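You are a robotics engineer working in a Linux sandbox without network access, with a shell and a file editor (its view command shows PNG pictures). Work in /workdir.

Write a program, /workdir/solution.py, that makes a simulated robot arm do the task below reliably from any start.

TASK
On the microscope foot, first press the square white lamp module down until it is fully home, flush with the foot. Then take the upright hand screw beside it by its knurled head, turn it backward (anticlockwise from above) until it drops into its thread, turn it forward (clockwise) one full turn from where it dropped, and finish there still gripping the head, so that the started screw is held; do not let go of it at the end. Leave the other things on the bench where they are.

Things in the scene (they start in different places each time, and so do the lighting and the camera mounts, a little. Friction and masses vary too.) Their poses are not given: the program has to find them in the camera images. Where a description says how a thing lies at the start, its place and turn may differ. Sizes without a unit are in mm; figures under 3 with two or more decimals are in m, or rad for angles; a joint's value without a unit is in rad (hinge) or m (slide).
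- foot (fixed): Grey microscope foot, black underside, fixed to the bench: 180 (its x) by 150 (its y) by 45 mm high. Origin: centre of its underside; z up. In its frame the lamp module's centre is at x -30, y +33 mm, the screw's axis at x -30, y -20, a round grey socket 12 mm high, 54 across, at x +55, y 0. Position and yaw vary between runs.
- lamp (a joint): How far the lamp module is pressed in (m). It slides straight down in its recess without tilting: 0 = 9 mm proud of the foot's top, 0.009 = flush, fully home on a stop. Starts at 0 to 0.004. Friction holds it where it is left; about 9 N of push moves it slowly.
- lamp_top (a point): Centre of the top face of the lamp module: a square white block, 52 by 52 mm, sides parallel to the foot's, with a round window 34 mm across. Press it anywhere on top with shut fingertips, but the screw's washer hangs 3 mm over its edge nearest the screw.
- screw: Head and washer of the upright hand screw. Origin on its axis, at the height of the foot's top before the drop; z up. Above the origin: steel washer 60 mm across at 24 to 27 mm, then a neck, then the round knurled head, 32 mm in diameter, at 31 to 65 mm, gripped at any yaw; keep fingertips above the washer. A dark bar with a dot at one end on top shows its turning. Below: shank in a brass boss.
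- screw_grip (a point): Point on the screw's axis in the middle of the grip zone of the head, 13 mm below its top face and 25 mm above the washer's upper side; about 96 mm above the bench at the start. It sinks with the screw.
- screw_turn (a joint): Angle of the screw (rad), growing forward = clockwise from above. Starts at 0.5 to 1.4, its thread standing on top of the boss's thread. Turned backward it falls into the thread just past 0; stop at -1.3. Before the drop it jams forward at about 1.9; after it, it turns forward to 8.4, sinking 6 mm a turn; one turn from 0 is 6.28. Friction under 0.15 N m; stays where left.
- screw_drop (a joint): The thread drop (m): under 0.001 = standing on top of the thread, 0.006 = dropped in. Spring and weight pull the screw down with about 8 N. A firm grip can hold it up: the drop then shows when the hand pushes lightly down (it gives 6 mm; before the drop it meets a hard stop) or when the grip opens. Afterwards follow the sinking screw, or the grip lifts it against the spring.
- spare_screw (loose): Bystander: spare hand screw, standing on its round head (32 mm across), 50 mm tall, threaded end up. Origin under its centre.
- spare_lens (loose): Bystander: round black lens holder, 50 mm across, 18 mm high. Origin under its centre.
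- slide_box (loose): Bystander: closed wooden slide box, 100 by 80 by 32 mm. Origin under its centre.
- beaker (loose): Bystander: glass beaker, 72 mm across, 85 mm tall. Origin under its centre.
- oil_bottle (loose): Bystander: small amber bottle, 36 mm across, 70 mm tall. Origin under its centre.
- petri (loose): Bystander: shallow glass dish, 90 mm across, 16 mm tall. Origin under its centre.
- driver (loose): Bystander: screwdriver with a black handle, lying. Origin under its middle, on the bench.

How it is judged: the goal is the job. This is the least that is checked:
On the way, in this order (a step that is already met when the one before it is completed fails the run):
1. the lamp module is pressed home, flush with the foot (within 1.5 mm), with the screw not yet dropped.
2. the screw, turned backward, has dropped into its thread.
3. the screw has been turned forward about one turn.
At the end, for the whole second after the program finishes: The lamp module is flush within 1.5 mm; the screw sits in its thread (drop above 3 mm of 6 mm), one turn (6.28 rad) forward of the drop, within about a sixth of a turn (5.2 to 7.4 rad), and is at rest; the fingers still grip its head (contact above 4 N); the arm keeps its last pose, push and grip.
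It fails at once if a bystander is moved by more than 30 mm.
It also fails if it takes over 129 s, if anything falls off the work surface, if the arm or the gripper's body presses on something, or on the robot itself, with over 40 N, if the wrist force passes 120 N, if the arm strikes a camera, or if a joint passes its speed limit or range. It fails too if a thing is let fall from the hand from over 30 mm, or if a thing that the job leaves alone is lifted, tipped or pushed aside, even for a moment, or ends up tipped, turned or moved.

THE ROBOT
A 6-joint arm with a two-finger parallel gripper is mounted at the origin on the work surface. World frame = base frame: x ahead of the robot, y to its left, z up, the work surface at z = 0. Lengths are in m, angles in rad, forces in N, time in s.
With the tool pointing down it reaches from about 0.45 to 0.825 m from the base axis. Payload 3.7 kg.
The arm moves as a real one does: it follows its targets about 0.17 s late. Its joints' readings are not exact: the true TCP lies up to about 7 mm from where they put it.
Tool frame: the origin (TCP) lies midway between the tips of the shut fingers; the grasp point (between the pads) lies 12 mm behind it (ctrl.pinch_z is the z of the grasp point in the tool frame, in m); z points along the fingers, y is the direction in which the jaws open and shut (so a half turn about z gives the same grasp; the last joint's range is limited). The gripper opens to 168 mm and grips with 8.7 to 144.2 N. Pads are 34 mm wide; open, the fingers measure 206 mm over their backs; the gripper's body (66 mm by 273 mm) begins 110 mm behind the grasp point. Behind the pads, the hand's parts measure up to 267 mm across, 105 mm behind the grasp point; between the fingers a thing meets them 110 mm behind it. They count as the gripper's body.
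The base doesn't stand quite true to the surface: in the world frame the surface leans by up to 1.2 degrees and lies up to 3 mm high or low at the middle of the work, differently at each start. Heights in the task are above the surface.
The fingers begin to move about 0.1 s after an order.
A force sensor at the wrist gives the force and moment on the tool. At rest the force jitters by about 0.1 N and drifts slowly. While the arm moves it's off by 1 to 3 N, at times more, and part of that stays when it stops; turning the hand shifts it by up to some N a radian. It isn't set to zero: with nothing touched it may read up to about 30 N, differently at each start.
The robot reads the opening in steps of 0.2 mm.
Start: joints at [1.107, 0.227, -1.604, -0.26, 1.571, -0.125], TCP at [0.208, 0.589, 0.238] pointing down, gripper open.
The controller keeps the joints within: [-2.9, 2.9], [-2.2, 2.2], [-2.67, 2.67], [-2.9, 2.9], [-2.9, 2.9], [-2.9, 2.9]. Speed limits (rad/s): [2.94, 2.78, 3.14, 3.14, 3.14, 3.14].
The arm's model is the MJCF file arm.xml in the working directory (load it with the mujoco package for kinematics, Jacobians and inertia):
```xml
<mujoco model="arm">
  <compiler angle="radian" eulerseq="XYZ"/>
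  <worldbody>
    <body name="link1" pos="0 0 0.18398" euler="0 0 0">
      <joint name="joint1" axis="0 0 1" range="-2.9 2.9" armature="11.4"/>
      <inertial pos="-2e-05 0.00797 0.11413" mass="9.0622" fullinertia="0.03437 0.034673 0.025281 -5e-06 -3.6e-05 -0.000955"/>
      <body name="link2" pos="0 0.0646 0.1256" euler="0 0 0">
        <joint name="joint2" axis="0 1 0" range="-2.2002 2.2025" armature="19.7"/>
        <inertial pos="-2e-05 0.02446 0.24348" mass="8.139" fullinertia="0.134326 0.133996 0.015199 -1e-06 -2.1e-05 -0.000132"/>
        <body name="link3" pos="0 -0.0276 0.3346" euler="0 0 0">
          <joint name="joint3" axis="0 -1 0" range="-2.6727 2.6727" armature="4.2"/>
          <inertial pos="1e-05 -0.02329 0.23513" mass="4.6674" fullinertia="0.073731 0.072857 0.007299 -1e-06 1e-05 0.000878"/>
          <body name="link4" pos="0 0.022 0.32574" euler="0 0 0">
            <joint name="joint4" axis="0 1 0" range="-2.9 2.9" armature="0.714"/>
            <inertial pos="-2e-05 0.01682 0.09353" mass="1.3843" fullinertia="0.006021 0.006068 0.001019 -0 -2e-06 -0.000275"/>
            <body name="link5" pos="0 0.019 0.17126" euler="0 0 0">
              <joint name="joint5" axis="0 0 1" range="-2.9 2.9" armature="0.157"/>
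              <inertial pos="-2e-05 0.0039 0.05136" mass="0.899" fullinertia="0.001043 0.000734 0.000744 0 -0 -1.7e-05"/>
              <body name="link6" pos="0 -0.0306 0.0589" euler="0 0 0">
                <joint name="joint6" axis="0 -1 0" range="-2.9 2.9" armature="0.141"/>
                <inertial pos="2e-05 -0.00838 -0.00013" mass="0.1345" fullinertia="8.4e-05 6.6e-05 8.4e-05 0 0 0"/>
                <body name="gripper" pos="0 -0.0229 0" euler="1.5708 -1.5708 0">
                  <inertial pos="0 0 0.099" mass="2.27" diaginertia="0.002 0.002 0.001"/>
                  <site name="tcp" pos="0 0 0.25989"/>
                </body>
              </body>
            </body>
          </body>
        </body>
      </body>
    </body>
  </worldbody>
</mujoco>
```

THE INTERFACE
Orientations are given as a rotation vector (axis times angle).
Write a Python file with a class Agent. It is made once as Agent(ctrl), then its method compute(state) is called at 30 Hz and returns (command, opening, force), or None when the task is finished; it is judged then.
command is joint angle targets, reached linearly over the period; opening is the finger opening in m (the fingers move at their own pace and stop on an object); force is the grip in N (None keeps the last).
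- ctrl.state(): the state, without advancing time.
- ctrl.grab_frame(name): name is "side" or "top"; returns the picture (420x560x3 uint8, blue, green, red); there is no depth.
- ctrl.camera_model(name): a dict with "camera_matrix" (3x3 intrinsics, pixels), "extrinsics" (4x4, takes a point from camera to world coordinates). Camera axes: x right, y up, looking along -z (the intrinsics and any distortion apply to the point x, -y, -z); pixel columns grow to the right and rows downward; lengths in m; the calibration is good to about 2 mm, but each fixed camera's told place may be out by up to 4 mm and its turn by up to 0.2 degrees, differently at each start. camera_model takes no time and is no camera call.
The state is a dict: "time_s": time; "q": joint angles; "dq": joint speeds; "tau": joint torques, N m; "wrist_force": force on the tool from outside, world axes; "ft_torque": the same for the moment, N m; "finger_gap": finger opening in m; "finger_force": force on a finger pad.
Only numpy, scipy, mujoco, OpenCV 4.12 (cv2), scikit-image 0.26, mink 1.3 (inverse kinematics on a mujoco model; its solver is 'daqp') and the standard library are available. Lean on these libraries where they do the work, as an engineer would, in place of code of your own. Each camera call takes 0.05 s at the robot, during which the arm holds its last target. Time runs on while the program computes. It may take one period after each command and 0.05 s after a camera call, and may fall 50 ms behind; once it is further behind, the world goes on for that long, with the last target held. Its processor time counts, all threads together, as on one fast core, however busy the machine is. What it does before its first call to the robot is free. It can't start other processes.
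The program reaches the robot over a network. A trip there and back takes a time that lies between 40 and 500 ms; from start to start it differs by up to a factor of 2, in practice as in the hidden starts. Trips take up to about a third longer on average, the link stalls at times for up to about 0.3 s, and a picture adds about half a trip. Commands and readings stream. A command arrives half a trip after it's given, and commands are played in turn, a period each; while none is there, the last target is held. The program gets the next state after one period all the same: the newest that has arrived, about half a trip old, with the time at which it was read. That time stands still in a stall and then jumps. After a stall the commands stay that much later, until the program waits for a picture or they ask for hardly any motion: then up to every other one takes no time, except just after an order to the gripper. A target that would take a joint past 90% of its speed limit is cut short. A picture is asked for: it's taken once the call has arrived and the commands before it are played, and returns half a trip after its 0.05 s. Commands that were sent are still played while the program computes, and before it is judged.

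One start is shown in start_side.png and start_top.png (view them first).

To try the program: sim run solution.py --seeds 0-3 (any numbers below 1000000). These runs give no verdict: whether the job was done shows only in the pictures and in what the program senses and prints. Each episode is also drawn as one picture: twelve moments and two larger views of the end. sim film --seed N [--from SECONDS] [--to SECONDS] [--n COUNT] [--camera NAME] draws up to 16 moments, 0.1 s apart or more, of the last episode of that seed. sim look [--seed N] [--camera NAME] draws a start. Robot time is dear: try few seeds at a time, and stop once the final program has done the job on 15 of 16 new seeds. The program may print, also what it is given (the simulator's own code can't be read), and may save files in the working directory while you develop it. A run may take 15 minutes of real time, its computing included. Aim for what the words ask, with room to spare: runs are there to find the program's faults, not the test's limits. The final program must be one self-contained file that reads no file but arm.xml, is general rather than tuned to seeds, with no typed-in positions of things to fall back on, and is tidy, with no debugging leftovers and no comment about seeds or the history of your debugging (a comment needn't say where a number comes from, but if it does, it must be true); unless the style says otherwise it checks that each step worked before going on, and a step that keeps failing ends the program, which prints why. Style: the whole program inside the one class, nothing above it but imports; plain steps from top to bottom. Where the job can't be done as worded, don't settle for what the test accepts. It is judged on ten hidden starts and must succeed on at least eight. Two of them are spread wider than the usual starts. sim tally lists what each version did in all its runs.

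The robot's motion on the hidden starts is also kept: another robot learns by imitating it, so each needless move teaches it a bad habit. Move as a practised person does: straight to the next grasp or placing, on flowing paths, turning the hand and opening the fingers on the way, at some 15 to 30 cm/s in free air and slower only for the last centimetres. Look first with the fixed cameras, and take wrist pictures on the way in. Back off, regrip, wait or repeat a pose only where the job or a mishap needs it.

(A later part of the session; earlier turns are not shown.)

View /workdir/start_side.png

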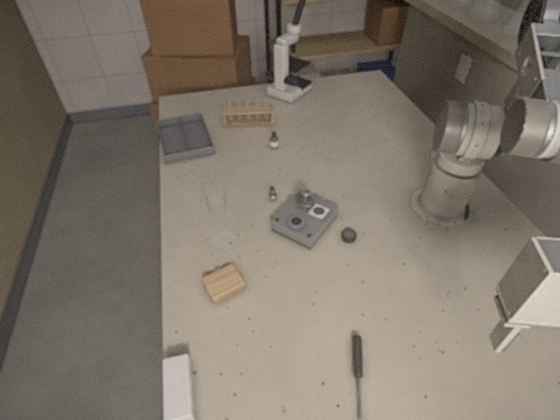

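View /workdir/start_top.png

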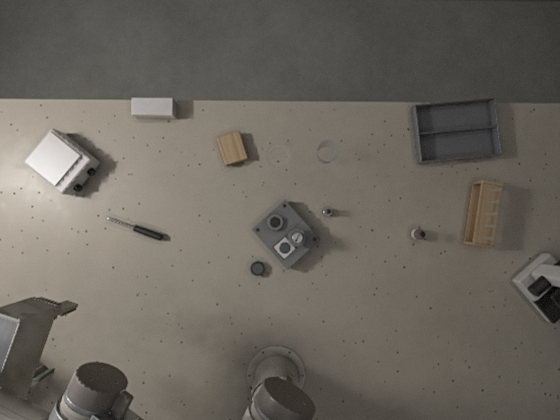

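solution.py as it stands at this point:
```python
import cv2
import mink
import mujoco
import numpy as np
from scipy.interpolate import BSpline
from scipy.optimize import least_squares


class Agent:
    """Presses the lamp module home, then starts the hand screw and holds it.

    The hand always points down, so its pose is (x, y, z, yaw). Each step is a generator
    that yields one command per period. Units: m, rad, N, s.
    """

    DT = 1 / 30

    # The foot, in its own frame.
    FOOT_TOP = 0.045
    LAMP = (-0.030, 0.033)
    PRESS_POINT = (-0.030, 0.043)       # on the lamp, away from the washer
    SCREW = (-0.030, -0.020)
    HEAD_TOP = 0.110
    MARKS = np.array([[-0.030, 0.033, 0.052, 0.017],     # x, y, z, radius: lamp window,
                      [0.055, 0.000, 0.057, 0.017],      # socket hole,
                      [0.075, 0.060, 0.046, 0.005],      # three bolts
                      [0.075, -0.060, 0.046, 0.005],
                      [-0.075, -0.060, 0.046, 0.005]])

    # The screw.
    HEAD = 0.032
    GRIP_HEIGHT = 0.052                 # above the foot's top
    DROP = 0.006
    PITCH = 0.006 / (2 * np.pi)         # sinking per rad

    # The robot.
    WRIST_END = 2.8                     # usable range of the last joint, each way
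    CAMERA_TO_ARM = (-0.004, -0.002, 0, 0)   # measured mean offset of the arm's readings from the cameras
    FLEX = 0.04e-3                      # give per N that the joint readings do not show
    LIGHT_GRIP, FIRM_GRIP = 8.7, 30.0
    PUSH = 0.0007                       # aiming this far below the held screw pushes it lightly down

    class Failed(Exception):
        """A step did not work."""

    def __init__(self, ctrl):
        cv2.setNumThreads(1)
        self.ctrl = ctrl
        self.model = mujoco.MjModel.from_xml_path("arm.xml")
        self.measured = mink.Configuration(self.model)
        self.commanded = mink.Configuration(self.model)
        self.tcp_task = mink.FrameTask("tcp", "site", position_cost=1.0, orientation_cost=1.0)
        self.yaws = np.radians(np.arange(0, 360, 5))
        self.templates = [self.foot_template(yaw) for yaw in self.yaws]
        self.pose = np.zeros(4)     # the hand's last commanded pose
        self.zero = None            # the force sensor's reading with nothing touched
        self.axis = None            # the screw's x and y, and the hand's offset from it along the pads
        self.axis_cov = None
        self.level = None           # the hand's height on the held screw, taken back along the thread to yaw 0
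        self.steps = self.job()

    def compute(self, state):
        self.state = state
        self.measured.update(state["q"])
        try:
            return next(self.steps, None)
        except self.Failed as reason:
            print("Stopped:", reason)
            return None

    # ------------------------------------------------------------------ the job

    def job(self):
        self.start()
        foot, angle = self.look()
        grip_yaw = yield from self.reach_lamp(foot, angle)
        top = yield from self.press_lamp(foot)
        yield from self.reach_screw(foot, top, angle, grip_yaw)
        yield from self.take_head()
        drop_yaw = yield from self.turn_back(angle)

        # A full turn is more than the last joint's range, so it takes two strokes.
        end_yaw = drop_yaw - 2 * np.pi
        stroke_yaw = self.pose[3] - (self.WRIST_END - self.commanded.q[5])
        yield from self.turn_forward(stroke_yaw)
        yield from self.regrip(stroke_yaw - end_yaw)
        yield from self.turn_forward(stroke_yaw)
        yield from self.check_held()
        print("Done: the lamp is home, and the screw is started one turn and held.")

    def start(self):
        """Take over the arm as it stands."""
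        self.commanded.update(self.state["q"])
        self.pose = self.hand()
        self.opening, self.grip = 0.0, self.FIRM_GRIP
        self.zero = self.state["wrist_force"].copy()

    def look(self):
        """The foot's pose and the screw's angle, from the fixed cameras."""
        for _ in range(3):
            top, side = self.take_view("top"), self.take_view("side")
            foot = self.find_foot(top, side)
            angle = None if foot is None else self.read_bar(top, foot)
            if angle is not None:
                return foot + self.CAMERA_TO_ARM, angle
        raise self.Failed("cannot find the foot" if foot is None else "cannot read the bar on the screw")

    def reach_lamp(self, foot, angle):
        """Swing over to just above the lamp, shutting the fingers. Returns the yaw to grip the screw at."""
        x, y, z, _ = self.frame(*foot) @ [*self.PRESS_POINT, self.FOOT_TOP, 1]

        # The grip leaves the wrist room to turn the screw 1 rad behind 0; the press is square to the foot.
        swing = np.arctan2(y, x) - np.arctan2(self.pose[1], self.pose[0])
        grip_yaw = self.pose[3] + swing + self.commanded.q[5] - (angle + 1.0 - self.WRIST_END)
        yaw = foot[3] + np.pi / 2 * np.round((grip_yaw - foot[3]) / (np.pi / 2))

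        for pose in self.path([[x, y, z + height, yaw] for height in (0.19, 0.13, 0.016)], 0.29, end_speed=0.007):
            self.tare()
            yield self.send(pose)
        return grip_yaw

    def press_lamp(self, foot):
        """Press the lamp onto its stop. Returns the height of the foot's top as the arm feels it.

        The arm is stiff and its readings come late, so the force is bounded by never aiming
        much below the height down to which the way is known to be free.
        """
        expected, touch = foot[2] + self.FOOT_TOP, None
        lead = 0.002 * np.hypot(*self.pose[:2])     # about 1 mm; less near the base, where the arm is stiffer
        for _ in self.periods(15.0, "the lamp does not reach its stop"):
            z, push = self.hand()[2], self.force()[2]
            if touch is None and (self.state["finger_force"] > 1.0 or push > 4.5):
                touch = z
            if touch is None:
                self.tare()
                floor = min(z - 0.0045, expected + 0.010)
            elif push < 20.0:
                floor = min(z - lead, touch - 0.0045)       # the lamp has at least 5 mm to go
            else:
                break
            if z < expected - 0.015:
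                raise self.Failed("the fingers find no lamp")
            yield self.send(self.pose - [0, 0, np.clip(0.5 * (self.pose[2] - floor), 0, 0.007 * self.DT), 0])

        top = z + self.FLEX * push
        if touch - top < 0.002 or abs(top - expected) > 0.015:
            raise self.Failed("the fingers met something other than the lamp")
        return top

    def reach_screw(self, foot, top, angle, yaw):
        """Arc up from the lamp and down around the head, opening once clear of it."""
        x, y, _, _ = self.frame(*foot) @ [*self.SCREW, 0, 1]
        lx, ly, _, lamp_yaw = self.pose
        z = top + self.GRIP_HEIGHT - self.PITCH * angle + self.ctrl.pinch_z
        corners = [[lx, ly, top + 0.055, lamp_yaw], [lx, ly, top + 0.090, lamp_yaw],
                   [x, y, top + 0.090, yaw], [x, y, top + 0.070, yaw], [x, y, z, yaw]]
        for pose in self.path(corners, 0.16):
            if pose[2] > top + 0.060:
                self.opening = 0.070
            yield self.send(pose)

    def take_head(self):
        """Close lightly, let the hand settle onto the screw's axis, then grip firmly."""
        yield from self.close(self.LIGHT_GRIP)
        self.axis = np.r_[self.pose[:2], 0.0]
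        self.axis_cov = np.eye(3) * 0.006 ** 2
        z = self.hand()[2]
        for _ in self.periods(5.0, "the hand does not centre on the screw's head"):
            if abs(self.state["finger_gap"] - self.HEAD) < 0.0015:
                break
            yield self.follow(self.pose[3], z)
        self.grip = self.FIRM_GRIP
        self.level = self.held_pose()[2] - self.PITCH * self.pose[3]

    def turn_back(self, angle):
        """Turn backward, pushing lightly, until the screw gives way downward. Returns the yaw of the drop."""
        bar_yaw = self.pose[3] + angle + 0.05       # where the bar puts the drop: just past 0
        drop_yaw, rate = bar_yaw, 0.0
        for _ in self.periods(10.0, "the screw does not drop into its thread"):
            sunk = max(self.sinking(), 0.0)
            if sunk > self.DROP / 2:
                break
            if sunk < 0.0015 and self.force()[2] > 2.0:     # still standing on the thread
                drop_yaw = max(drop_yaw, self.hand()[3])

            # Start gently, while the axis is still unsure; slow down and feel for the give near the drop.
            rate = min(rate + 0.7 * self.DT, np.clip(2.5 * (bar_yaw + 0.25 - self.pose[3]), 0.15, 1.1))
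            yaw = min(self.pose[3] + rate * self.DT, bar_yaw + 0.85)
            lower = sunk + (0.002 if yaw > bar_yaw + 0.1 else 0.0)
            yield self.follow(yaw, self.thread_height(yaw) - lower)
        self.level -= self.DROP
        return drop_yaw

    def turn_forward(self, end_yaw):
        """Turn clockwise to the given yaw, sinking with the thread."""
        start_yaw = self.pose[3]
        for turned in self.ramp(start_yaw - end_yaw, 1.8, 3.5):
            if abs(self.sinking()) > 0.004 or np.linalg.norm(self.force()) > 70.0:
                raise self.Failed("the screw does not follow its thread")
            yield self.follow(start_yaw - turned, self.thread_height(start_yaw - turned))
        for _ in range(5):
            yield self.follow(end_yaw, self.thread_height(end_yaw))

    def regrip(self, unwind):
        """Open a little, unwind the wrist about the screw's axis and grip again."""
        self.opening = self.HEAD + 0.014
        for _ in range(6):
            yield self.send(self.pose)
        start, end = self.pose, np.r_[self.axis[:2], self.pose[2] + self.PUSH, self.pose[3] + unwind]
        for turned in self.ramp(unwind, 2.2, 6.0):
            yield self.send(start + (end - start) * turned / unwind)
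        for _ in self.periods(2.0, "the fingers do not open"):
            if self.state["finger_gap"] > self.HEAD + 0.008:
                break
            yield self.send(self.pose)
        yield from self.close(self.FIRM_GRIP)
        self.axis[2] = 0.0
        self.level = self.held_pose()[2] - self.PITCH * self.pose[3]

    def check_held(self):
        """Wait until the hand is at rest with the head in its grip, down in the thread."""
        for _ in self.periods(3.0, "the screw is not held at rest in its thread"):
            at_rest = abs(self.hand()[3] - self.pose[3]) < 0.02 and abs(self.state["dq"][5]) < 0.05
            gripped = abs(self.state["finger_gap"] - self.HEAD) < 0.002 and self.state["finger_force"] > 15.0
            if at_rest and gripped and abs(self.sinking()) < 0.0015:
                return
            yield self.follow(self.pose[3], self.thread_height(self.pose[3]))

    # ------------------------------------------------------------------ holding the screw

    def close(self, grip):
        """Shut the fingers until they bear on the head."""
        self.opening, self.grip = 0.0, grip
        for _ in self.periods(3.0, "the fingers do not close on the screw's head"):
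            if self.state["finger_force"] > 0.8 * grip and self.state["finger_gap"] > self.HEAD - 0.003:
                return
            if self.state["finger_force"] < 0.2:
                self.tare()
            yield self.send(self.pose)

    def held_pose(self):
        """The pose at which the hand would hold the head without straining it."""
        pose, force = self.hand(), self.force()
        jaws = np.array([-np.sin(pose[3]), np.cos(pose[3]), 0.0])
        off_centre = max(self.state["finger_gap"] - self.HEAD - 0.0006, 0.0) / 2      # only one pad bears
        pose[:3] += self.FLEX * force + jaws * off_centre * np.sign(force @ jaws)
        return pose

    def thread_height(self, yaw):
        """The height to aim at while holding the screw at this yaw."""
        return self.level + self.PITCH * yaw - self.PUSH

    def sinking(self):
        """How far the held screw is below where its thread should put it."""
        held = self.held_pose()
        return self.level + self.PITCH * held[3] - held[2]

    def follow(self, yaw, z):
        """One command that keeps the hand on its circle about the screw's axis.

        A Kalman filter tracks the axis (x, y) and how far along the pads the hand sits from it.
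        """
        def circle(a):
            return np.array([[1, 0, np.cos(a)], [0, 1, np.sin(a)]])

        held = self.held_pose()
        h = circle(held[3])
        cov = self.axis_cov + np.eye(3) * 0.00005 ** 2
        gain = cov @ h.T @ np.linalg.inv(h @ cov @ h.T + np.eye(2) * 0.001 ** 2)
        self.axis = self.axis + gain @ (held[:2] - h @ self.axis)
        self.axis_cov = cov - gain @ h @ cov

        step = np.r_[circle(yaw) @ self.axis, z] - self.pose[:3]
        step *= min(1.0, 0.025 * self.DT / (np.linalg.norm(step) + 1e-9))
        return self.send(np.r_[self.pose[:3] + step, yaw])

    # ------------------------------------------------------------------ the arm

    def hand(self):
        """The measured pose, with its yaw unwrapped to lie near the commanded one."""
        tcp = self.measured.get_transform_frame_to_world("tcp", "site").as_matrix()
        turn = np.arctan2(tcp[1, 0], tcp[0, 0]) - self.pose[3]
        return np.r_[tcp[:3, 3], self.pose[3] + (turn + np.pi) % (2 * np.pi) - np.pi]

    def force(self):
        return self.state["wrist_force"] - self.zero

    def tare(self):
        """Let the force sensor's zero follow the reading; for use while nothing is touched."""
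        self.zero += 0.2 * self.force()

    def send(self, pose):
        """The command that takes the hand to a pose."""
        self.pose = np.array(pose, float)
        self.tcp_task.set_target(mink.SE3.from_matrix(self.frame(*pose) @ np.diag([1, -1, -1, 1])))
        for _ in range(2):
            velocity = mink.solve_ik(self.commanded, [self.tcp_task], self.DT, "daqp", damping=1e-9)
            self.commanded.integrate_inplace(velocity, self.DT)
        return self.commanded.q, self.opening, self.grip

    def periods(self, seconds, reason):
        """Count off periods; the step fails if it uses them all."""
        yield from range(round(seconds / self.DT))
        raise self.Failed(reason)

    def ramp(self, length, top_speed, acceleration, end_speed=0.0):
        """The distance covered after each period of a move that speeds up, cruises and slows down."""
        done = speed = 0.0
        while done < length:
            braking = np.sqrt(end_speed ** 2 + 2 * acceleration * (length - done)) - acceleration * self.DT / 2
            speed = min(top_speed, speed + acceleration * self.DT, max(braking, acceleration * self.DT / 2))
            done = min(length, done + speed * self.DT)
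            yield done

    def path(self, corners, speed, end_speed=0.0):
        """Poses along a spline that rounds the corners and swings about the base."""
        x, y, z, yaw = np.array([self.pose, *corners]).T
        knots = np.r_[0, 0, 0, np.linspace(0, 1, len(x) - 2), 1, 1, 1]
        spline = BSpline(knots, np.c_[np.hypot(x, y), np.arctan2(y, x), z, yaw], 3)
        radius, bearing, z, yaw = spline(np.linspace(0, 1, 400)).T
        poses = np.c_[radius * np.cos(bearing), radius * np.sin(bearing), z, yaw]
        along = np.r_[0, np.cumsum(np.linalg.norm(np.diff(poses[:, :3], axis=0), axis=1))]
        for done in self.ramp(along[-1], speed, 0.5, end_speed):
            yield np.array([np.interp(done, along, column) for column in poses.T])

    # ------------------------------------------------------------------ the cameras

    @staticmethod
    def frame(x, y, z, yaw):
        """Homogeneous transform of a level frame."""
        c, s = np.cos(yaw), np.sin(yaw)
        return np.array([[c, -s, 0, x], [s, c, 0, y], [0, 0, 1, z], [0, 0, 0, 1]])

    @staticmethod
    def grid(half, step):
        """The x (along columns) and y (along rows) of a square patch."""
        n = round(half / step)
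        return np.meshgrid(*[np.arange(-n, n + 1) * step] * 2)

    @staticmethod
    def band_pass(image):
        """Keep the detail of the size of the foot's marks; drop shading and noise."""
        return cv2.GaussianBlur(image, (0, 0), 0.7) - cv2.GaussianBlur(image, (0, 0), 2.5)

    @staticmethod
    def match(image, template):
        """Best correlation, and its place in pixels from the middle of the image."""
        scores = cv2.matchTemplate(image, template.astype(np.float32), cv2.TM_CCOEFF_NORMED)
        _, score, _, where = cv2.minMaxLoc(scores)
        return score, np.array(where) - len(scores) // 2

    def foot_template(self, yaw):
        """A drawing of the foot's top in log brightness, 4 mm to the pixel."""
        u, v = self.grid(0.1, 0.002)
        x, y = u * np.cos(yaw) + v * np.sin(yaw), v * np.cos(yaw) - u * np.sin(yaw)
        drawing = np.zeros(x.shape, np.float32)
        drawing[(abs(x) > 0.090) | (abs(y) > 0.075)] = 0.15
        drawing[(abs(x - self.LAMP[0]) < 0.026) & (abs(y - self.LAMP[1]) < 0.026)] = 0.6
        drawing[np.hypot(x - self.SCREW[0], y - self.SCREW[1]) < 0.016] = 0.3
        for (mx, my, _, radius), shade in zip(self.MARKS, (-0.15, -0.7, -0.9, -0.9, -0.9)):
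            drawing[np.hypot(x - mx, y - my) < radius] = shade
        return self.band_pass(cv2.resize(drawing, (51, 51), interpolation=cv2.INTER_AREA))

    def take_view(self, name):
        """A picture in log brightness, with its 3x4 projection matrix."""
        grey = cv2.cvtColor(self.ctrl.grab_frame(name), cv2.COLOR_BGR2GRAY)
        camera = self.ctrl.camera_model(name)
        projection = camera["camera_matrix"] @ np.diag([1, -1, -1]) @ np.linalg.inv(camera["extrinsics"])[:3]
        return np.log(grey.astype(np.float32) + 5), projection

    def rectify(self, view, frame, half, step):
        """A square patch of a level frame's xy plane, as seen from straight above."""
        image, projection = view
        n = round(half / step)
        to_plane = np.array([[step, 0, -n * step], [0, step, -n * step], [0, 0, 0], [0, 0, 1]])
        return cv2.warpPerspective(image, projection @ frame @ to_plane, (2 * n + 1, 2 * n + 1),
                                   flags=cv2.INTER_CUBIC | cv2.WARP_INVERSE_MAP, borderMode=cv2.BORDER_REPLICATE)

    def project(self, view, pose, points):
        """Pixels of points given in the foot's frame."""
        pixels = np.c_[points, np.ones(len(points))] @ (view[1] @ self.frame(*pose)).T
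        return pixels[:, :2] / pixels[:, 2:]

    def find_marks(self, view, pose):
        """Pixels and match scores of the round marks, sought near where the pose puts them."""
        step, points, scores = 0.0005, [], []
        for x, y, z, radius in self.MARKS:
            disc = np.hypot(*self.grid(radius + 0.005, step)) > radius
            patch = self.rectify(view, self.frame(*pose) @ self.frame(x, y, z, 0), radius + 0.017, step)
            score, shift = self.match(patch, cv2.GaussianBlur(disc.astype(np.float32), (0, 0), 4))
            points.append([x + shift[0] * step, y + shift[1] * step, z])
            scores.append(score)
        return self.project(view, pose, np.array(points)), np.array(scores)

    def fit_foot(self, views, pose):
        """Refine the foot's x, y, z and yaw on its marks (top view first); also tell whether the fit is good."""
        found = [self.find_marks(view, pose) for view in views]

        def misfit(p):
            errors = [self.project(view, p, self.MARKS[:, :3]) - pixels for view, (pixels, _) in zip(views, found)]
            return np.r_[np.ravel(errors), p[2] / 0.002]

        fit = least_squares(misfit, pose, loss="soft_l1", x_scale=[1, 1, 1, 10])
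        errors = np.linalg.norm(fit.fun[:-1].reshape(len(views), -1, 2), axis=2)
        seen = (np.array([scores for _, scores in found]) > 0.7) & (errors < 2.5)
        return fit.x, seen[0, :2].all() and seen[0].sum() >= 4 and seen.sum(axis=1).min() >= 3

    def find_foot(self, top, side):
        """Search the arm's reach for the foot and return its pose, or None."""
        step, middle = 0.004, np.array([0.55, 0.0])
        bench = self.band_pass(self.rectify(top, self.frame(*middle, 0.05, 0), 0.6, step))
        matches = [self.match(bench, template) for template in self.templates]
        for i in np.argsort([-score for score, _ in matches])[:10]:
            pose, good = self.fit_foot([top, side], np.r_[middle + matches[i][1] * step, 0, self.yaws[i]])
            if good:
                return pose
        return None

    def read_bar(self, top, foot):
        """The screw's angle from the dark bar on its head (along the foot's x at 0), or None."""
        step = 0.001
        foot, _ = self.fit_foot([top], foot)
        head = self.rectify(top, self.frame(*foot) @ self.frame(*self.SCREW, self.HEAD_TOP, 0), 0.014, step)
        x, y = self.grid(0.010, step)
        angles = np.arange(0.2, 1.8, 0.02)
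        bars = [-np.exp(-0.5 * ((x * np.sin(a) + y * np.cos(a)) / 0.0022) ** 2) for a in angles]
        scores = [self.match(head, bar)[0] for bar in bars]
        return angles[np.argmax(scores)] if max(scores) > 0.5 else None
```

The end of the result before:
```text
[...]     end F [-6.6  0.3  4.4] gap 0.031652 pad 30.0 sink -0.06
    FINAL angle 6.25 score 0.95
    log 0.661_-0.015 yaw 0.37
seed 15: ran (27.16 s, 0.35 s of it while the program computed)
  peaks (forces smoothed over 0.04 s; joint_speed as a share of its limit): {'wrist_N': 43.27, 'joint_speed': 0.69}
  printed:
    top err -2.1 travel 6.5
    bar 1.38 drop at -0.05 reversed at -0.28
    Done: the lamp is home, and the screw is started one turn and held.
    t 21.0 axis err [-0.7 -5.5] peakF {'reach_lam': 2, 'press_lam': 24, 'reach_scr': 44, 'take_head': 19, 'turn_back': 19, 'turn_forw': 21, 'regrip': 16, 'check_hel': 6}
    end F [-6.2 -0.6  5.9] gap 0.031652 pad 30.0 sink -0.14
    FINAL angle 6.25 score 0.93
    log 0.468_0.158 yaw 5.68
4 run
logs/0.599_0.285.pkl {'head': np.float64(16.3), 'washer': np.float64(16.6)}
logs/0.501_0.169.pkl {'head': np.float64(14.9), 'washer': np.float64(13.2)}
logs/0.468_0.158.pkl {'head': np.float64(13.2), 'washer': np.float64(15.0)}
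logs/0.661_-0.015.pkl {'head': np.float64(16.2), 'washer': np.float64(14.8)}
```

```bash
cd /workdir; python - <<'E'
s=open('solution.py').read()
a='''        top = z + self.FLEX * push
        if touch - top < 0.002 or abs(top - expected) > 0.015:
            raise self.Failed("the fingers met something other than the lamp")
        return top
'''
assert a in s
s=s.replace(a,'''        if touch - z < 0.002 or z > expected + 0.015:
            raise self.Failed("the fingers met something other than the lamp")
        return z
''')
open('solution.py','w').write(s)
E
sed -n 1,300p solution.py; sim run solution.py --seeds 100-107 | grep -v -e drawn -e printed
```

```text
import cv2
import mink
import mujoco
import numpy as np
from scipy.interpolate import BSpline
from scipy.optimize import least_squares


class Agent:
    """Presses the lamp module home, then starts the hand screw and holds it.

    The hand always points down, so its pose is (x, y, z, yaw). Each step is a generator
    that yields one command per period. Units: m, rad, N, s.
    """

    DT = 1 / 30

    # The foot, in its own frame.
    FOOT_TOP = 0.045
    LAMP = (-0.030, 0.033)
    PRESS_POINT = (-0.030, 0.043)       # on the lamp, away from the washer
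    SCREW = (-0.030, -0.020)
    HEAD_TOP = 0.110
    MARKS = np.array([[-0.030, 0.033, 0.052, 0.017],     # x, y, z, radius: lamp window,
                      [0.055, 0.000, 0.057, 0.017],      # socket hole,
                      [0.075, 0.060, 0.046, 0.005],      # three bolts
                      [0.075, -0.060, 0.046, 0.005],
                      [-0.075, -0.060, 0.046, 0.005]])

    # The screw.
    HEAD = 0.032
    GRIP_HEIGHT = 0.052                 # above the foot's top
    DROP = 0.006
    PITCH = 0.006 / (2 * np.pi)         # sinking per rad

    # The robot.
    WRIST_END = 2.8                     # usable range of the last joint, each way
    CAMERA_TO_ARM = (-0.004, -0.002, 0, 0)   # measured mean offset of the arm's readings from the cameras
    FLEX = 0.04e-3                      # give per N that the joint readings do not show
    LIGHT_GRIP, FIRM_GRIP = 8.7, 30.0
    PUSH = 0.0007                       # aiming this far below the held screw pushes it lightly down

    class Failed(Exception):
        """A step did not work."""

    def __init__(self, ctrl):
        cv2.setNumThreads(1)
        self.ctrl = ctrl
        self.model = mujoco.MjModel.from_xml_path("arm.xml")
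        self.measured = mink.Configuration(self.model)
        self.commanded = mink.Configuration(self.model)
        self.tcp_task = mink.FrameTask("tcp", "site", position_cost=1.0, orientation_cost=1.0)
        self.yaws = np.radians(np.arange(0, 360, 5))
        self.templates = [self.foot_template(yaw) for yaw in self.yaws]
        self.pose = np.zeros(4)     # the hand's last commanded pose
        self.zero = None            # the force sensor's reading with nothing touched
        self.axis = None            # the screw's x and y, and the hand's offset from it along the pads
        self.axis_cov = None
        self.level = None           # the hand's height on the held screw, taken back along the thread to yaw 0
        self.steps = self.job()

    def compute(self, state):
        self.state = state
        self.measured.update(state["q"])
        try:
            return next(self.steps, None)
        except self.Failed as reason:
            print("Stopped:", reason)
            return None

    # ------------------------------------------------------------------ the job

    def job(self):
        self.start()
        foot, angle = self.look()
        grip_yaw = yield from self.reach_lamp(foot, angle)
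        top = yield from self.press_lamp(foot)
        yield from self.reach_screw(foot, top, angle, grip_yaw)
        yield from self.take_head()
        drop_yaw = yield from self.turn_back(angle)

        # A full turn is more than the last joint's range, so it takes two strokes.
        end_yaw = drop_yaw - 2 * np.pi
        stroke_yaw = self.pose[3] - (self.WRIST_END - self.commanded.q[5])
        yield from self.turn_forward(stroke_yaw)
        yield from self.regrip(stroke_yaw - end_yaw)
        yield from self.turn_forward(stroke_yaw)
        yield from self.check_held()
        print("Done: the lamp is home, and the screw is started one turn and held.")

    def start(self):
        """Take over the arm as it stands."""
        self.commanded.update(self.state["q"])
        self.pose = self.hand()
        self.opening, self.grip = 0.0, self.FIRM_GRIP
        self.zero = self.state["wrist_force"].copy()

    def look(self):
        """The foot's pose and the screw's angle, from the fixed cameras."""
        for _ in range(3):
            top, side = self.take_view("top"), self.take_view("side")
            foot = self.find_foot(top, side)
            angle = None if foot is None else self.read_bar(top, foot)
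            if angle is not None:
                return foot + self.CAMERA_TO_ARM, angle
        raise self.Failed("cannot find the foot" if foot is None else "cannot read the bar on the screw")

    def reach_lamp(self, foot, angle):
        """Swing over to just above the lamp, shutting the fingers. Returns the yaw to grip the screw at."""
        x, y, z, _ = self.frame(*foot) @ [*self.PRESS_POINT, self.FOOT_TOP, 1]

        # The grip leaves the wrist room to turn the screw 1 rad behind 0; the press is square to the foot.
        swing = np.arctan2(y, x) - np.arctan2(self.pose[1], self.pose[0])
        grip_yaw = self.pose[3] + swing + self.commanded.q[5] - (angle + 1.0 - self.WRIST_END)
        yaw = foot[3] + np.pi / 2 * np.round((grip_yaw - foot[3]) / (np.pi / 2))

        for pose in self.path([[x, y, z + height, yaw] for height in (0.19, 0.13, 0.016)], 0.29, end_speed=0.007):
            self.tare()
            yield self.send(pose)
        return grip_yaw

    def press_lamp(self, foot):
        """Press the lamp onto its stop. Returns the height of the foot's top as the arm feels it.

        The arm is stiff and its readings come late, so the force is bounded by never aiming
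        much below the height down to which the way is known to be free.
        """
        expected, touch = foot[2] + self.FOOT_TOP, None
        lead = 0.002 * np.hypot(*self.pose[:2])     # about 1 mm; less near the base, where the arm is stiffer
        for _ in self.periods(15.0, "the lamp does not reach its stop"):
            z, push = self.hand()[2], self.force()[2]
            if touch is None and (self.state["finger_force"] > 1.0 or push > 4.5):
                touch = z
            if touch is None:
                self.tare()
                floor = min(z - 0.0045, expected + 0.010)
            elif push < 20.0:
                floor = min(z - lead, touch - 0.0045)       # the lamp has at least 5 mm to go
            else:
                break
            if z < expected - 0.015:
                raise self.Failed("the fingers find no lamp")
            yield self.send(self.pose - [0, 0, np.clip(0.5 * (self.pose[2] - floor), 0, 0.007 * self.DT), 0])

        if touch - z < 0.002 or z > expected + 0.015:
            raise self.Failed("the fingers met something other than the lamp")
        return z

    def reach_screw(self, foot, top, angle, yaw):
        """Arc up from the lamp and down around the head, opening once clear of it."""
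        x, y, _, _ = self.frame(*foot) @ [*self.SCREW, 0, 1]
        lx, ly, _, lamp_yaw = self.pose
        z = top + self.GRIP_HEIGHT - self.PITCH * angle + self.ctrl.pinch_z
        corners = [[lx, ly, top + 0.055, lamp_yaw], [lx, ly, top + 0.090, lamp_yaw],
                   [x, y, top + 0.090, yaw], [x, y, top + 0.070, yaw], [x, y, z, yaw]]
        for pose in self.path(corners, 0.16):
            if pose[2] > top + 0.060:
                self.opening = 0.070
            yield self.send(pose)

    def take_head(self):
        """Close lightly, let the hand settle onto the screw's axis, then grip firmly."""
        yield from self.close(self.LIGHT_GRIP)
        self.axis = np.r_[self.pose[:2], 0.0]
        self.axis_cov = np.eye(3) * 0.006 ** 2
        z = self.hand()[2]
        for _ in self.periods(5.0, "the hand does not centre on the screw's head"):
            if abs(self.state["finger_gap"] - self.HEAD) < 0.0015:
                break
            yield self.follow(self.pose[3], z)
        self.grip = self.FIRM_GRIP
        self.level = self.held_pose()[2] - self.PITCH * self.pose[3]

    def turn_back(self, angle):
        """Turn backward, pushing lightly, until the screw gives way downward. Returns the yaw of the drop."""
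        bar_yaw = self.pose[3] + angle + 0.05       # where the bar puts the drop: just past 0
        drop_yaw, rate = bar_yaw, 0.0
        for _ in self.periods(10.0, "the screw does not drop into its thread"):
            sunk = max(self.sinking(), 0.0)
            if sunk > self.DROP / 2:
                break
            if sunk < 0.0015 and self.force()[2] > 2.0:     # still standing on the thread
                drop_yaw = max(drop_yaw, self.hand()[3])

            # Start gently, while the axis is still unsure; slow down and feel for the give near the drop.
            rate = min(rate + 0.7 * self.DT, np.clip(2.5 * (bar_yaw + 0.25 - self.pose[3]), 0.15, 1.1))
            yaw = min(self.pose[3] + rate * self.DT, bar_yaw + 0.85)
            lower = sunk + (0.002 if yaw > bar_yaw + 0.1 else 0.0)
            yield self.follow(yaw, self.thread_height(yaw) - lower)
        self.level -= self.DROP
        return drop_yaw

    def turn_forward(self, end_yaw):
        """Turn clockwise to the given yaw, sinking with the thread."""
        start_yaw = self.pose[3]
        for turned in self.ramp(start_yaw - end_yaw, 1.8, 3.5):
            if abs(self.sinking()) > 0.004 or np.linalg.norm(self.force()) > 70.0:
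                raise self.Failed("the screw does not follow its thread")
            yield self.follow(start_yaw - turned, self.thread_height(start_yaw - turned))
        for _ in range(5):
            yield self.follow(end_yaw, self.thread_height(end_yaw))

    def regrip(self, unwind):
        """Open a little, unwind the wrist about the screw's axis and grip again."""
        self.opening = self.HEAD + 0.014
        for _ in range(6):
            yield self.send(self.pose)
        start, end = self.pose, np.r_[self.axis[:2], self.pose[2] + self.PUSH, self.pose[3] + unwind]
        for turned in self.ramp(unwind, 2.2, 6.0):
            yield self.send(start + (end - start) * turned / unwind)
        for _ in self.periods(2.0, "the fingers do not open"):
            if self.state["finger_gap"] > self.HEAD + 0.008:
                break
            yield self.send(self.pose)
        yield from self.close(self.FIRM_GRIP)
        self.axis[2] = 0.0
        self.level = self.held_pose()[2] - self.PITCH * self.pose[3]

    def check_held(self):
        """Wait until the hand is at rest with the head in its grip, down in the thread."""
        for _ in self.periods(3.0, "the screw is not held at rest in its thread"):
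            at_rest = abs(self.hand()[3] - self.pose[3]) < 0.02 and abs(self.state["dq"][5]) < 0.05
            gripped = abs(self.state["finger_gap"] - self.HEAD) < 0.002 and self.state["finger_force"] > 15.0
            if at_rest and gripped and abs(self.sinking()) < 0.0015:
                return
            yield self.follow(self.pose[3], self.thread_height(self.pose[3]))

    # ------------------------------------------------------------------ holding the screw

    def close(self, grip):
        """Shut the fingers until they bear on the head."""
        self.opening, self.grip = 0.0, grip
        for _ in self.periods(3.0, "the fingers do not close on the screw's head"):
            if self.state["finger_force"] > 0.8 * grip and self.state["finger_gap"] > self.HEAD - 0.003:
                return
            if self.state["finger_force"] < 0.2:
                self.tare()
            yield self.send(self.pose)

    def held_pose(self):
        """The pose at which the hand would hold the head without straining it."""
        pose, force = self.hand(), self.force()
        jaws = np.array([-np.sin(pose[3]), np.cos(pose[3]), 0.0])
        off_centre = max(self.state["finger_gap"] - self.HEAD - 0.0006, 0.0) / 2      # only one pad bears
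        pose[:3] += self.FLEX * force + jaws * off_centre * np.sign(force @ jaws)
        return pose

    def thread_height(self, yaw):
        """The height to aim at while holding the screw at this yaw."""
        return self.level + self.PITCH * yaw - self.PUSH

    def sinking(self):
        """How far the held screw is below where its thread should put it."""
        held = self.held_pose()
        return self.level + self.PITCH * held[3] - held[2]

    def follow(self, yaw, z):
        """One command that keeps the hand on its circle about the screw's axis.

        A Kalman filter tracks the axis (x, y) and how far along the pads the hand sits from it.
        """
        def circle(a):
            return np.array([[1, 0, np.cos(a)], [0, 1, np.sin(a)]])

        held = self.held_pose()
        h = circle(held[3])
        cov = self.axis_cov + np.eye(3) * 0.00005 ** 2
        gain = cov @ h.T @ np.linalg.inv(h @ cov @ h.T + np.eye(2) * 0.001 ** 2)
        self.axis = self.axis + gain @ (held[:2] - h @ self.axis)
        self.axis_cov = cov - gain @ h @ cov

        step = np.r_[circle(yaw) @ self.axis, z] - self.pose[:3]
        step *= min(1.0, 0.025 * self.DT / (np.linalg.norm(step) + 1e-9))
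        return self.send(np.r_[self.pose[:3] + step, yaw])

    # ------------------------------------------------------------------ the arm

    def hand(self):
        """The measured pose, with its yaw unwrapped to lie near the commanded one."""
        tcp = self.measured.get_transform_frame_to_world("tcp", "site").as_matrix()
        turn = np.arctan2(tcp[1, 0], tcp[0, 0]) - self.pose[3]
        return np.r_[tcp[:3, 3], self.pose[3] + (turn + np.pi) % (2 * np.pi) - np.pi]

    def force(self):
        return self.state["wrist_force"] - self.zero

    def tare(self):
        """Let the force sensor's zero follow the reading; for use while nothing is touched."""
        self.zero += 0.2 * self.force()

    def send(self, pose):
        """The command that takes the hand to a pose."""
        self.pose = np.array(pose, float)
        self.tcp_task.set_target(mink.SE3.from_matrix(self.frame(*pose) @ np.diag([1, -1, -1, 1])))
        for _ in range(2):
            velocity = mink.solve_ik(self.commanded, [self.tcp_task], self.DT, "daqp", damping=1e-9)
            self.commanded.integrate_inplace(velocity, self.DT)
        return self.commanded.q, self.opening, self.grip

    def periods(self, seconds, reason):
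seed 100: ran (23.5 s, 0.36 s of it while the program computed)
  peaks (forces smoothed over 0.04 s; joint_speed as a share of its limit): {'wrist_N': 41.47, 'joint_speed': 0.7}
    Done: the lamp is home, and the screw is started one turn and held.
seed 101: ran (22.66 s, 0.14 s of it while the program computed)
  peaks (forces smoothed over 0.04 s; joint_speed as a share of its limit): {'wrist_N': 41.66, 'joint_speed': 0.68}
    Done: the lamp is home, and the screw is started one turn and held.
seed 102: ran (23.08 s, 0.29 s of it while the program computed)
  peaks (forces smoothed over 0.04 s; joint_speed as a share of its limit): {'wrist_N': 45.27, 'joint_speed': 0.69}
    Done: the lamp is home, and the screw is started one turn and held.
seed 103: ran (24.59 s, 0.44 s of it while the program computed)
  peaks (forces smoothed over 0.04 s; joint_speed as a share of its limit): {'wrist_N': 66.36, 'joint_speed': 0.69}
    Done: the lamp is home, and the screw is started one turn and held.
seed 104: ran (23.4 s, 0.18 s of it while the program computed)
  peaks (forces smoothed over 0.04 s; joint_speed as a share of its limit): {'wrist_N': 37.52, 'joint_speed': 0.7}
    Done: the lamp is home, and the screw is started one turn and held.
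seed 105: ran (24.61 s, 0.14 s of it while the program computed)
  peaks (forces smoothed over 0.04 s; joint_speed as a share of its limit): {'wrist_N': 37.95, 'joint_speed': 0.67}
    Done: the lamp is home, and the screw is started one turn and held.
seed 106: ran (24.73 s, 0.15 s of it while the program computed)
  peaks (forces smoothed over 0.04 s; joint_speed as a share of its limit): {'wrist_N': 37.49, 'joint_speed': 0.69}
    Done: the lamp is home, and the screw is started one turn and held.
seed 107: ran (23.76 s, 0.33 s of it while the program computed)
  peaks (forces smoothed over 0.04 s; joint_speed as a share of its limit): {'wrist_N': 45.28, 'joint_speed': 0.69}
    Done: the lamp is home, and the screw is started one turn and held.
8 run
```

```bash
cd /workdir; sim run solution.py --seeds 108-115 | grep -v -e drawn -e printed; sim tally; python - <<'E'
import cv2,glob,numpy as np
T=[]
for s in range(100,116):
    im=cv2.imread(glob.glob(f'pics/film_*_{s}.png')[0]);a=im[675:,600:][120:420,100:480];b=cv2.resize(im[:225,:300][60:210,50:240],(380,300));T.append(np.hstack([b,a]))
cv2.imwrite('/tmp/ends.png',np.vstack([np.hstack(T[i:i+3]+[T[0]*0]*(3-len(T[i:i+3]))) for i in range(0,16,3)]))
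E
sim film --seed 103 --from 3 --to 24.5 --n 16 --camera side
```

View /tmp/ends.png

```text
seed 108: ran (24.59 s, 0.16 s of it while the program computed)
  peaks (forces smoothed over 0.04 s; joint_speed as a share of its limit): {'wrist_N': 37.87, 'joint_speed': 0.69}
    Done: the lamp is home, and the screw is started one turn and held.
seed 109: ran (25.2 s, 0.17 s of it while the program computed)
  peaks (forces smoothed over 0.04 s; joint_speed as a share of its limit): {'wrist_N': 36.12, 'joint_speed': 0.69}
    Done: the lamp is home, and the screw is started one turn and held.
seed 110: ran (27.05 s, 0.14 s of it while the program computed)
  peaks (forces smoothed over 0.04 s; joint_speed as a share of its limit): {'wrist_N': 45.03, 'joint_speed': 0.67}
    Done: the lamp is home, and the screw is started one turn and held.
seed 111: ran (27.3 s, 0.14 s of it while the program computed)
  peaks (forces smoothed over 0.04 s; joint_speed as a share of its limit): {'wrist_N': 38.56, 'joint_speed': 0.68}
    Done: the lamp is home, and the screw is started one turn and held.
seed 112: ran (26.0 s, 0.18 s of it while the program computed)
  peaks (forces smoothed over 0.04 s; joint_speed as a share of its limit): {'wrist_N': 36.74, 'joint_speed': 0.7}
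    Done: the lamp is home, and the screw is started one turn and held.
seed 113: ran (27.82 s, 0.18 s of it while the program computed)
  peaks (forces smoothed over 0.04 s; joint_speed as a share of its limit): {'wrist_N': 49.02, 'joint_speed': 0.69}
    Done: the lamp is home, and the screw is started one turn and held.
seed 114: ran (25.83 s, 0.26 s of it while the program computed)
  peaks (forces smoothed over 0.04 s; joint_speed as a share of its limit): {'wrist_N': 36.46, 'joint_speed': 0.7}
    Done: the lamp is home, and the screw is started one turn and held.
seed 115: ran (26.99 s, 0.19 s of it while the program computed)
  peaks (forces smoothed over 0.04 s; joint_speed as a share of its limit): {'wrist_N': 51.57, 'joint_speed': 0.69}
    Done: the lamp is home, and the screw is started one turn and held.
8 run
version 1, dev/cap.py: 2 runs, on seeds 0-1; peak wrist force 0 N, highest fall 0 mm, largest shift of a thing to be left alone 0 mm
version 2, dev/cap.py: 14 runs, on seeds 2-15; peak wrist force 0 N, highest fall 0 mm, largest shift of a thing to be left alone 0 mm
version 3, dev/e1.py: 1 runs, on seeds 0; peak wrist force 120 N, highest fall 0 mm, largest shift of a thing to be left alone 0 mm
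version 4, dev/e1.py: 1 runs, on seeds 0; peak wrist force 66 N, highest fall 0 mm, largest shift of a thing to be left alone 0 mm
version 5, dev/t.py: 1 runs, on seeds 0; peak wrist force 57 N, highest fall 0 mm, largest shift of a thing to be left alone 0 mm
version 6, dev/t.py: 4 runs, on seeds 1-4; peak wrist force 45 N, highest fall 0 mm, largest shift of a thing to be left alone 0 mm
version 7, dev/t.py: 4 runs, on seeds 2-5; peak wrist force 50 N, highest fall 0 mm, largest shift of a thing to be left alone 0 mm
version 8, dev/t.py: 6 runs, on seeds 6-11; peak wrist force 70 N, highest fall 0 mm, largest shift of a thing to be left alone 0 mm
version 9, dev/t.py: 4 runs, on seeds 12-15; peak wrist force 0 N, highest fall 0 mm, largest shift of a thing to be left alone 0 mm
version 10, dev/t.py: 4 runs, on seeds 12-15; peak wrist force 45 N, highest fall 0 mm, largest shift of a thing to be left alone 0 mm
version 11, solution.py as it stands: 16 runs, on seeds 100-115; peak wrist force 66 N, highest fall 0 mm, largest shift of a thing to be left alone 0 mm
picture: /workdir/pics/part_0_103.png
```

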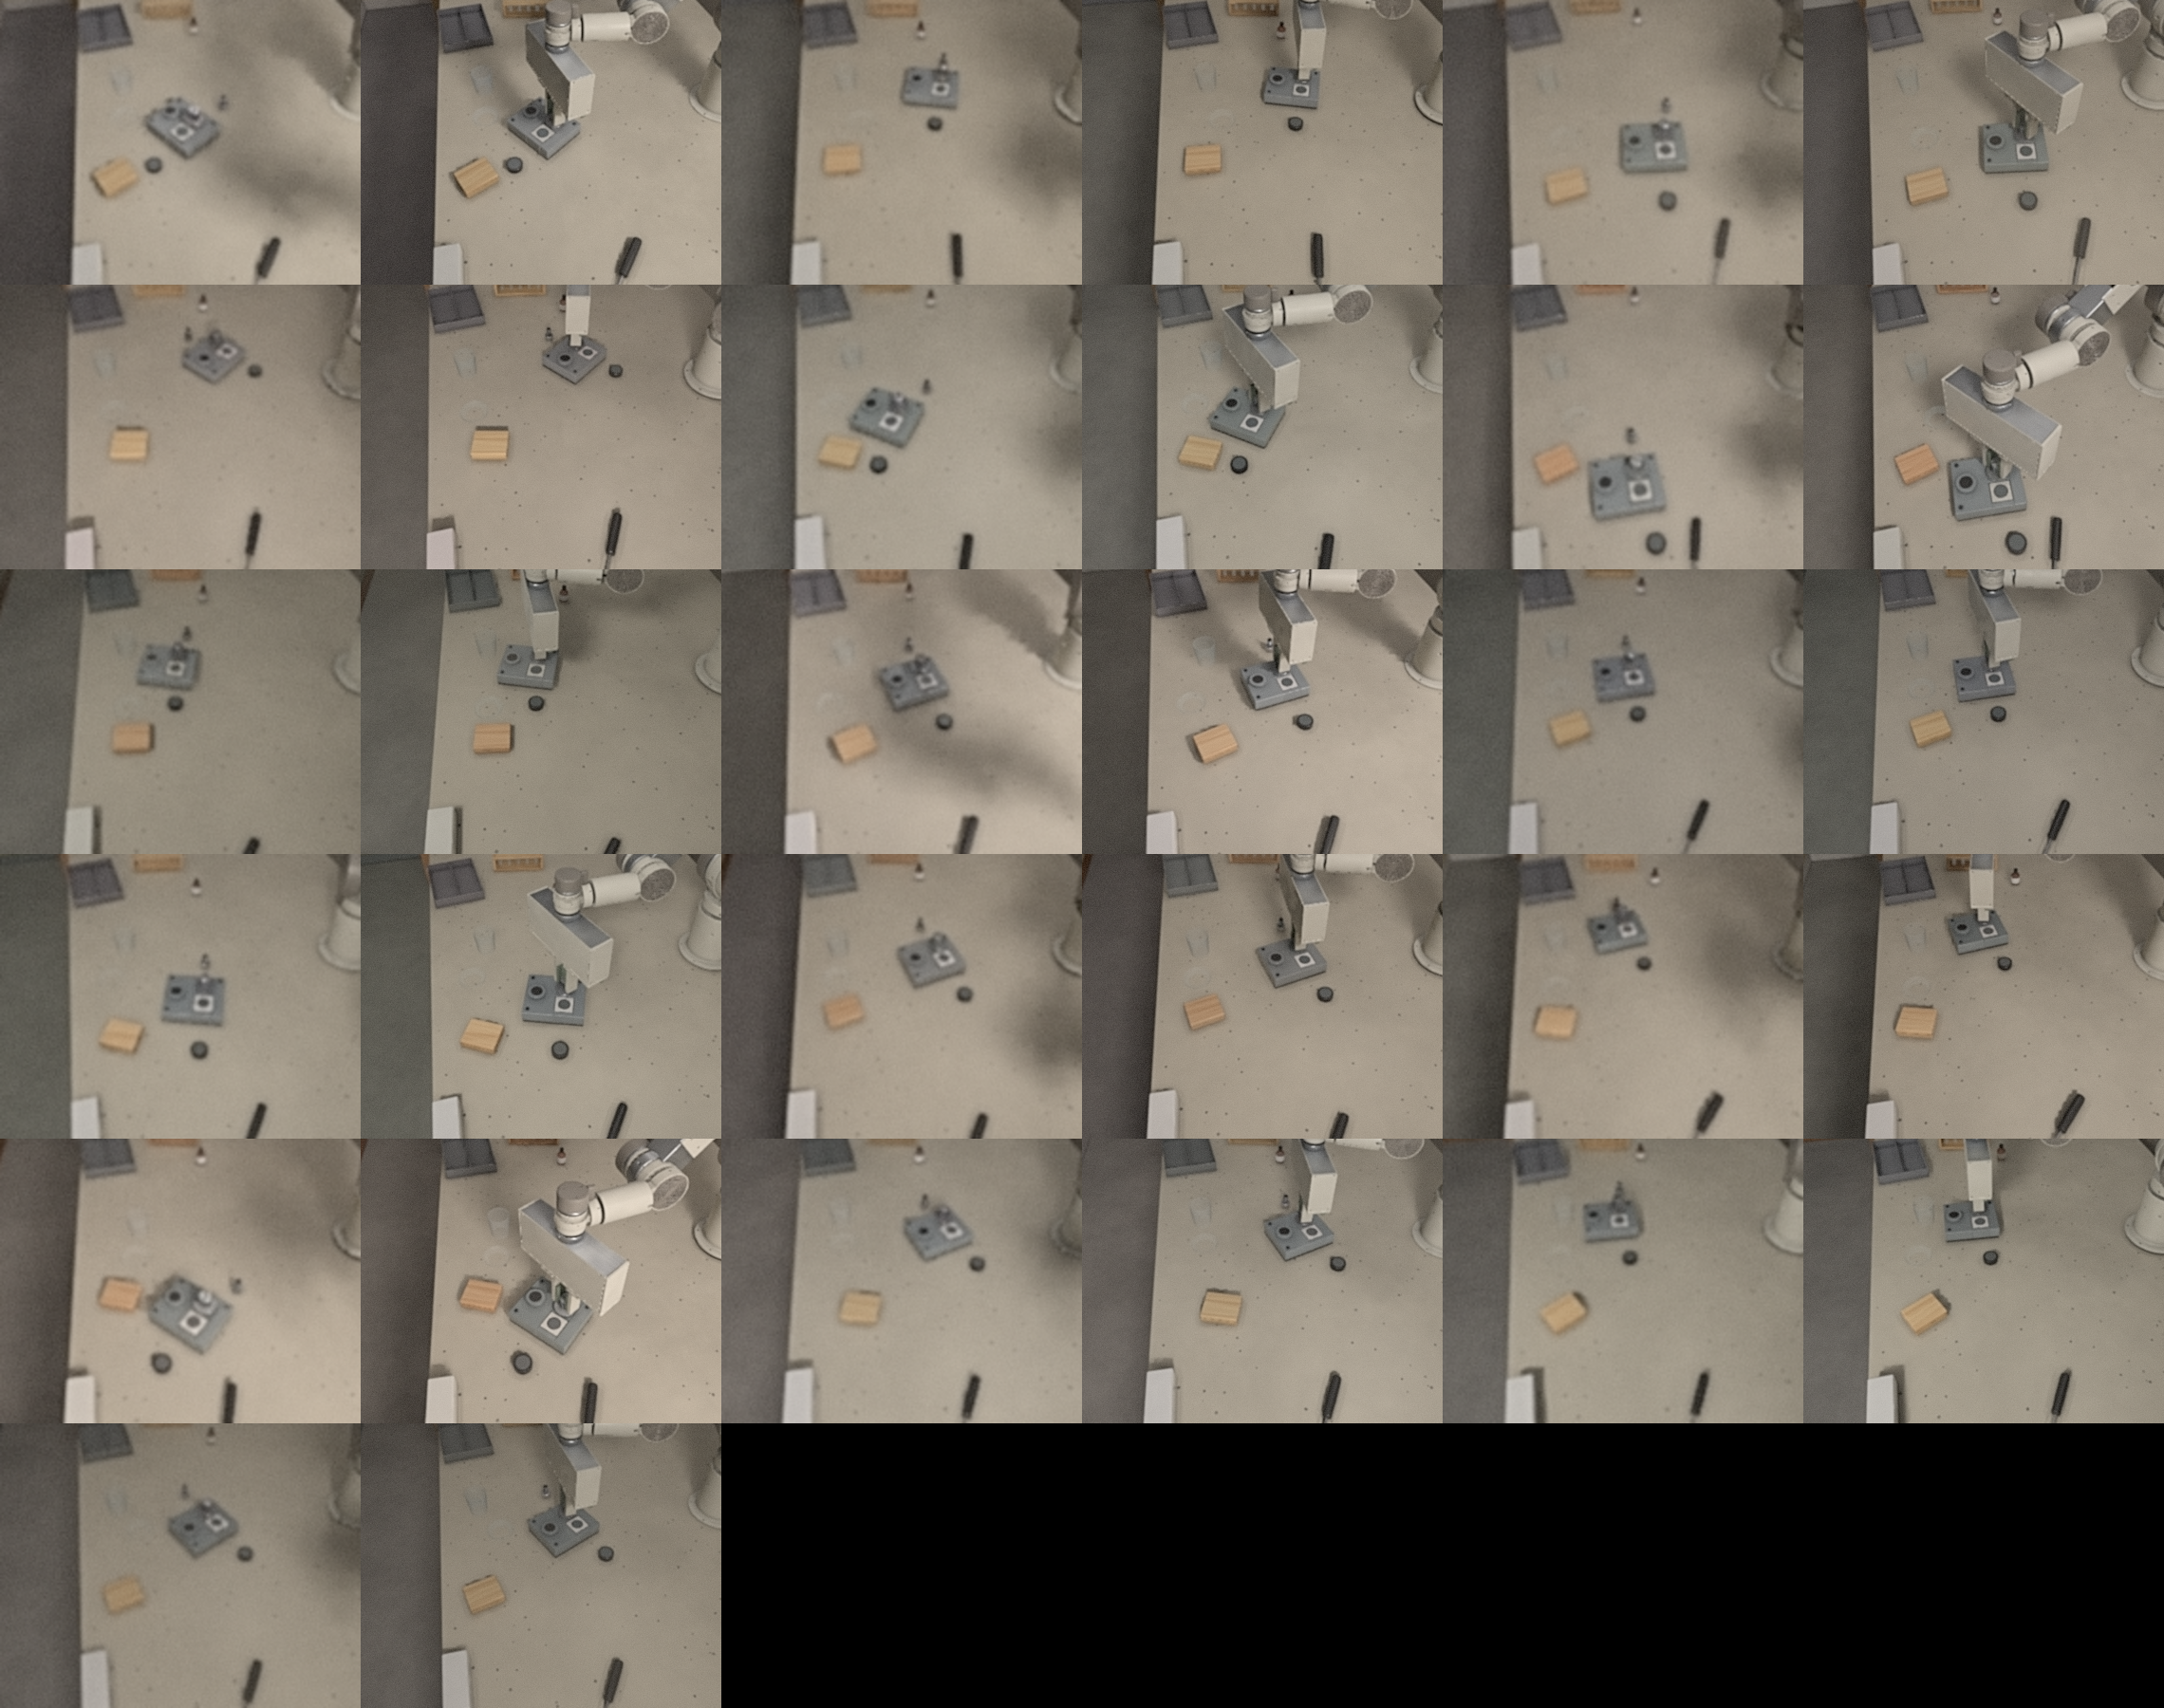

